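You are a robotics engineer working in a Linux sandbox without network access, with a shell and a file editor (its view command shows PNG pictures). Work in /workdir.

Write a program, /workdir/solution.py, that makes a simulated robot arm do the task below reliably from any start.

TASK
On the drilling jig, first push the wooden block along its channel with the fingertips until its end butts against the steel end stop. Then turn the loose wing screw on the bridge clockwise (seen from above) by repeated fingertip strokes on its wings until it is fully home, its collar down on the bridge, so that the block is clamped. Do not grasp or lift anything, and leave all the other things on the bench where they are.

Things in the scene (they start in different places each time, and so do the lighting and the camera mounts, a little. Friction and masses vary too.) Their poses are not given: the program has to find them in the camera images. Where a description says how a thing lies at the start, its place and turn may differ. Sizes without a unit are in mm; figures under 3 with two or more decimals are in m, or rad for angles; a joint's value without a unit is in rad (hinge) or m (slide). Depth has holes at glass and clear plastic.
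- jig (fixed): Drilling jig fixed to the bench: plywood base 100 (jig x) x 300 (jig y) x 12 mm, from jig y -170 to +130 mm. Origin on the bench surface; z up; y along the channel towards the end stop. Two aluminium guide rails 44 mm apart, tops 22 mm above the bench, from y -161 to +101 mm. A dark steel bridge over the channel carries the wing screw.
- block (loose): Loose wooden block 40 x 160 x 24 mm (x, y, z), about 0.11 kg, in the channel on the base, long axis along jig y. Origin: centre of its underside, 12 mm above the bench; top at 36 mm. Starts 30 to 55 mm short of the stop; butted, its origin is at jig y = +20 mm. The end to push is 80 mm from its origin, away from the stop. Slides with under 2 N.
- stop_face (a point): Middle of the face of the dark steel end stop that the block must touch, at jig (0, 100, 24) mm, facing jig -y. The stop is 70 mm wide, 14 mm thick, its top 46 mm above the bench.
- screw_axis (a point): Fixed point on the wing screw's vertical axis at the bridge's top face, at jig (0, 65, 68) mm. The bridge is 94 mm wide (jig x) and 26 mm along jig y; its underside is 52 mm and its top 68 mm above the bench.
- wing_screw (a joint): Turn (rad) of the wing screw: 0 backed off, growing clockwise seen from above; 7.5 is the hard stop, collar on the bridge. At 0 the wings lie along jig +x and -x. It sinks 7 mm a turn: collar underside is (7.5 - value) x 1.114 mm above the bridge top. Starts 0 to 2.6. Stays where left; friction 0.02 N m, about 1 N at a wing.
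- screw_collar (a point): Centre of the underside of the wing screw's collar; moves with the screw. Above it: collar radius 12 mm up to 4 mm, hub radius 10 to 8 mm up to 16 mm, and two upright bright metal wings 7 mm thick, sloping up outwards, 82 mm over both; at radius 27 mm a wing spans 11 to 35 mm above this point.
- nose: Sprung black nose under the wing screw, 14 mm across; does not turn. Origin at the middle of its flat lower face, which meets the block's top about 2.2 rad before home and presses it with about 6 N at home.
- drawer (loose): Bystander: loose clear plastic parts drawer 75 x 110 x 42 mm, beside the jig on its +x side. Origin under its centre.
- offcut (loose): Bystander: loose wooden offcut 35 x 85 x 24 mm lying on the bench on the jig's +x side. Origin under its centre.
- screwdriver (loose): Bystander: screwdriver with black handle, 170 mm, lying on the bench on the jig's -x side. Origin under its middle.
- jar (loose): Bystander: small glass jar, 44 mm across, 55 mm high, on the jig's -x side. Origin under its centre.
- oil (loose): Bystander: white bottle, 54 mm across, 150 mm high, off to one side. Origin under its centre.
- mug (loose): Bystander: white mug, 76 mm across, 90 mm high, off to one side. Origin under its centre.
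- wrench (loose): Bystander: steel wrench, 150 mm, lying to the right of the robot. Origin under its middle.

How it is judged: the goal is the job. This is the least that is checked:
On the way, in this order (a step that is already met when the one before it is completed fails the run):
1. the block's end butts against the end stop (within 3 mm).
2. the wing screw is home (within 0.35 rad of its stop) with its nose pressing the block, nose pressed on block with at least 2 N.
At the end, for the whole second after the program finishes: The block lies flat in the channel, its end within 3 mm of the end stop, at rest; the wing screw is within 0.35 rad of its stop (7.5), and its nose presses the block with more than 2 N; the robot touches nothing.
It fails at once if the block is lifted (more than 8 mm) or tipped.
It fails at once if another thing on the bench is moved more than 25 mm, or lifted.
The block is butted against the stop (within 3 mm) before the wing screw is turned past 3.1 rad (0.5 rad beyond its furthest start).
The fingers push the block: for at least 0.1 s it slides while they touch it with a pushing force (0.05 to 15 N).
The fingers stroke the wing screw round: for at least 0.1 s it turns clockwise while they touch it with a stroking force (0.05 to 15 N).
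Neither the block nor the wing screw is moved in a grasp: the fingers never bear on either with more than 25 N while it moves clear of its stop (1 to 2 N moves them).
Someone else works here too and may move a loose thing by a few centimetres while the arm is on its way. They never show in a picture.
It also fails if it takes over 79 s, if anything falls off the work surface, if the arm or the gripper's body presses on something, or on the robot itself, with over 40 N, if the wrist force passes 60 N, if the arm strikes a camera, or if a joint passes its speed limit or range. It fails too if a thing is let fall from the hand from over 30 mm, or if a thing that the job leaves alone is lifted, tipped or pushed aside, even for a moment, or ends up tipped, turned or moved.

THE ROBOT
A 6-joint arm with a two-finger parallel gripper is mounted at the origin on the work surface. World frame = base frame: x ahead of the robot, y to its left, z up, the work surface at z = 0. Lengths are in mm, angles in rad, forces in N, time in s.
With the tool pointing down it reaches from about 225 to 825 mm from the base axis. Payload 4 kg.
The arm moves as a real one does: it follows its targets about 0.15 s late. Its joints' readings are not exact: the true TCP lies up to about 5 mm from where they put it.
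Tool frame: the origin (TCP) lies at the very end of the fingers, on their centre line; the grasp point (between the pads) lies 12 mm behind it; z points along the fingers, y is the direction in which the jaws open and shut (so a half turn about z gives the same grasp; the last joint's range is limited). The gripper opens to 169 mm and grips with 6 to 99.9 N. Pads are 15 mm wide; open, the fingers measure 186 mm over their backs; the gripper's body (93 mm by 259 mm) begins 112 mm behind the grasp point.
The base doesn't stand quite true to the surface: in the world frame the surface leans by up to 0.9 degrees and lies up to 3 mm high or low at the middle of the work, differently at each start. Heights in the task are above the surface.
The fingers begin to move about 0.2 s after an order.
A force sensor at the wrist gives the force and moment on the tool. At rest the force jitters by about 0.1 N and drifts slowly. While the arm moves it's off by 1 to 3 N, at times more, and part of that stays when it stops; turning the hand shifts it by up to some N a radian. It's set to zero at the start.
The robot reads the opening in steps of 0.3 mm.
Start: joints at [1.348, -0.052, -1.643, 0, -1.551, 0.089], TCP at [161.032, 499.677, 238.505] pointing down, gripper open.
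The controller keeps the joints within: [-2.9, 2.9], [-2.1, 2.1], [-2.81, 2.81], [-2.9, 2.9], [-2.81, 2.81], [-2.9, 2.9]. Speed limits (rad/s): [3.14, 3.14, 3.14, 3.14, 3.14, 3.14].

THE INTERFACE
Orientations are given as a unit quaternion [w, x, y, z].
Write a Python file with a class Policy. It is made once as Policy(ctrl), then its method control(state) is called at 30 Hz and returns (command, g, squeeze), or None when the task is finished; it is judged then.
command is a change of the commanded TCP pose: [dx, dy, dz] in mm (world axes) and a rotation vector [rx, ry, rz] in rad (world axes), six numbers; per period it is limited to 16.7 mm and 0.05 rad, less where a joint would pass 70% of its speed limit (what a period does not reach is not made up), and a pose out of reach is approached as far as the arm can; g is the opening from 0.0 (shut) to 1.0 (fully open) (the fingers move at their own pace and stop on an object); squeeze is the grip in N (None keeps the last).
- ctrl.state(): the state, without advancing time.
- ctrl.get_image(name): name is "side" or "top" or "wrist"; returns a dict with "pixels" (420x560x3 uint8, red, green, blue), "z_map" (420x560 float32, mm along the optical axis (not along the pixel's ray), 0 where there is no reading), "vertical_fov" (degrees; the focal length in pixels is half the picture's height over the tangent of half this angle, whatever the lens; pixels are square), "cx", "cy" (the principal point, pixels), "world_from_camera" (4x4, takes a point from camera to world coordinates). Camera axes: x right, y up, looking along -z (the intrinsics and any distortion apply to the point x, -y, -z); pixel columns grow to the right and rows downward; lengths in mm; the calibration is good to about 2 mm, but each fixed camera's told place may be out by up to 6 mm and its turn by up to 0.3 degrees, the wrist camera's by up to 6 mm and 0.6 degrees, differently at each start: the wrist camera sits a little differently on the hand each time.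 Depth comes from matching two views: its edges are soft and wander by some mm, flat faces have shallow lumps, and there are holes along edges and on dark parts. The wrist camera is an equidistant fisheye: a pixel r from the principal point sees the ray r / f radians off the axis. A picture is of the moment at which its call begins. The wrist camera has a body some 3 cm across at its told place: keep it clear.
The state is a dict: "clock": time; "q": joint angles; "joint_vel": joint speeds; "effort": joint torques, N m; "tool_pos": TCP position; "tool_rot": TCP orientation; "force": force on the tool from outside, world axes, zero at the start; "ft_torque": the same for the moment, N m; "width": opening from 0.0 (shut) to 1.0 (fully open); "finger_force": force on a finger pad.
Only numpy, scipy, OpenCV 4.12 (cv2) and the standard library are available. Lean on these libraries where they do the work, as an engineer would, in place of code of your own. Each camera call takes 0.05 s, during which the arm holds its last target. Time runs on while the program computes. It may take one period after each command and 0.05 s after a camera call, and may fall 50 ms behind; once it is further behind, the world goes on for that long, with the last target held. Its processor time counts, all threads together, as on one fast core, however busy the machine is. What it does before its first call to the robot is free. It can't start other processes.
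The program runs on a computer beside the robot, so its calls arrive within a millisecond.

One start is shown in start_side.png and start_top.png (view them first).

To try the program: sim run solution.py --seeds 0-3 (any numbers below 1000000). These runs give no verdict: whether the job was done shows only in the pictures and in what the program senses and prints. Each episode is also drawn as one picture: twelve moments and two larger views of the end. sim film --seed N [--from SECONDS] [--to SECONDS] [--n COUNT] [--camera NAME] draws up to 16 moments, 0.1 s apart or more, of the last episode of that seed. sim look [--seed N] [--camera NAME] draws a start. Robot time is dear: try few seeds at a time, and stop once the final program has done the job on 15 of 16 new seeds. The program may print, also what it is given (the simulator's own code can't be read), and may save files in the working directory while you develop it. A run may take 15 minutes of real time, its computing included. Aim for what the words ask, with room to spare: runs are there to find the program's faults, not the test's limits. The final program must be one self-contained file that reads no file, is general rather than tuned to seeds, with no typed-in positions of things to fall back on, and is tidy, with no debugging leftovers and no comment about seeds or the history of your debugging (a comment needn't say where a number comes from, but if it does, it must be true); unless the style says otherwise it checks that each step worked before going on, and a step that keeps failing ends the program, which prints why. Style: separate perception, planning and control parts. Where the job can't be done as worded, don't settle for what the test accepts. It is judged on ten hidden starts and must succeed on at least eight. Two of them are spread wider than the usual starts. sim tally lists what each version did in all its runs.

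View /workdir/start_side.png

View /workdir/start_top.png

```bash
cd /workdir; ls -la; sim --help; sim run --help; sim look --help; sim film --help; nproc; python3 -c "import matplotlib; print(matplotlib.__version__)"
```

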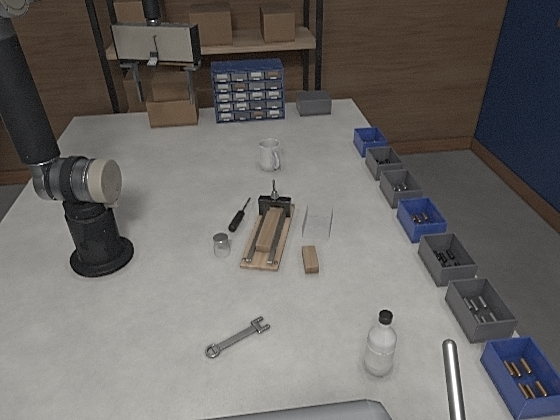

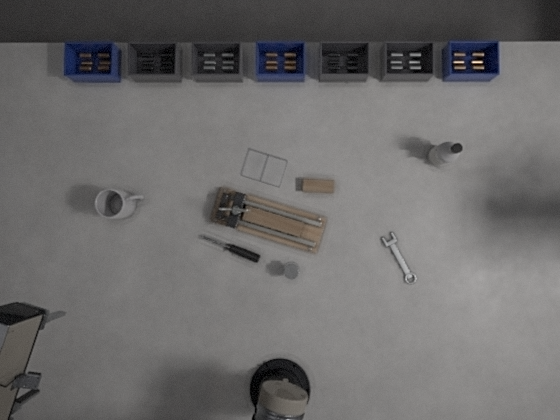

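```text
total 628
drwxr-xr-x  3 agent agent   4096 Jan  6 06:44 .
drwxr-xr-x 23 root  root    4096 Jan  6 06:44 ..
drwxr-xr-x  2 agent agent   4096 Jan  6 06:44 pics
-rw-r--r--  1 agent agent 338587 Jan  1  1970 start_side.png
-rw-r--r--  1 agent agent 287998 Jan  1  1970 start_top.png
usage: sim [-h] {run,look,film,tally} ...

positional arguments:
  {run,look,film,tally}

options:
  -h, --help            show this help message and exit
usage: sim run [-h] [--seeds SEEDS] [--film] program

positional arguments:
  program

options:
  -h, --help     show this help message and exit
  --seeds SEEDS
  --film
usage: sim look [-h] [--seed SEED] [--camera CAMERA]

options:
  -h, --help       show this help message and exit
  --seed SEED
  --camera CAMERA
usage: sim film [-h] [--seed SEED] [--from START] [--to STOP] [--n N]
                [--camera CAMERA]

options:
  -h, --help       show this help message and exit
  --seed SEED
  --from START
  --to STOP
  --n N
  --camera CAMERA
4
Traceback (most recent call last):
  File "<string>", line 1, in <module>
    import matplotlib; print(matplotlib.__version__)
    ^^^^^^^^^^^^^^^^^
ModuleNotFoundError: No module named 'matplotlib'
```

```bash
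cd /workdir; sim look --seed 1 --camera wrist; sim look --seed 2; sim look --seed 3 --camera top; ls pics; python3 -c "import cv2,scipy,numpy,sys;print(cv2.__version__,scipy.__version__,numpy.__version__,sys.version)"
```

```text
picture: /workdir/pics/look_1.png
picture: /workdir/pics/look_2.png
picture: /workdir/pics/look_3.png
look_1.png
look_2.png
look_3.png
4.12.0 1.16.1 2.3.5 3.13.15 (main, Aug  5 2026, 12:25:43) [GCC 15.3.0]
```

View /workdir/pics/look_1.png

View /workdir/pics/look_2.png

View /workdir/pics/look_3.png

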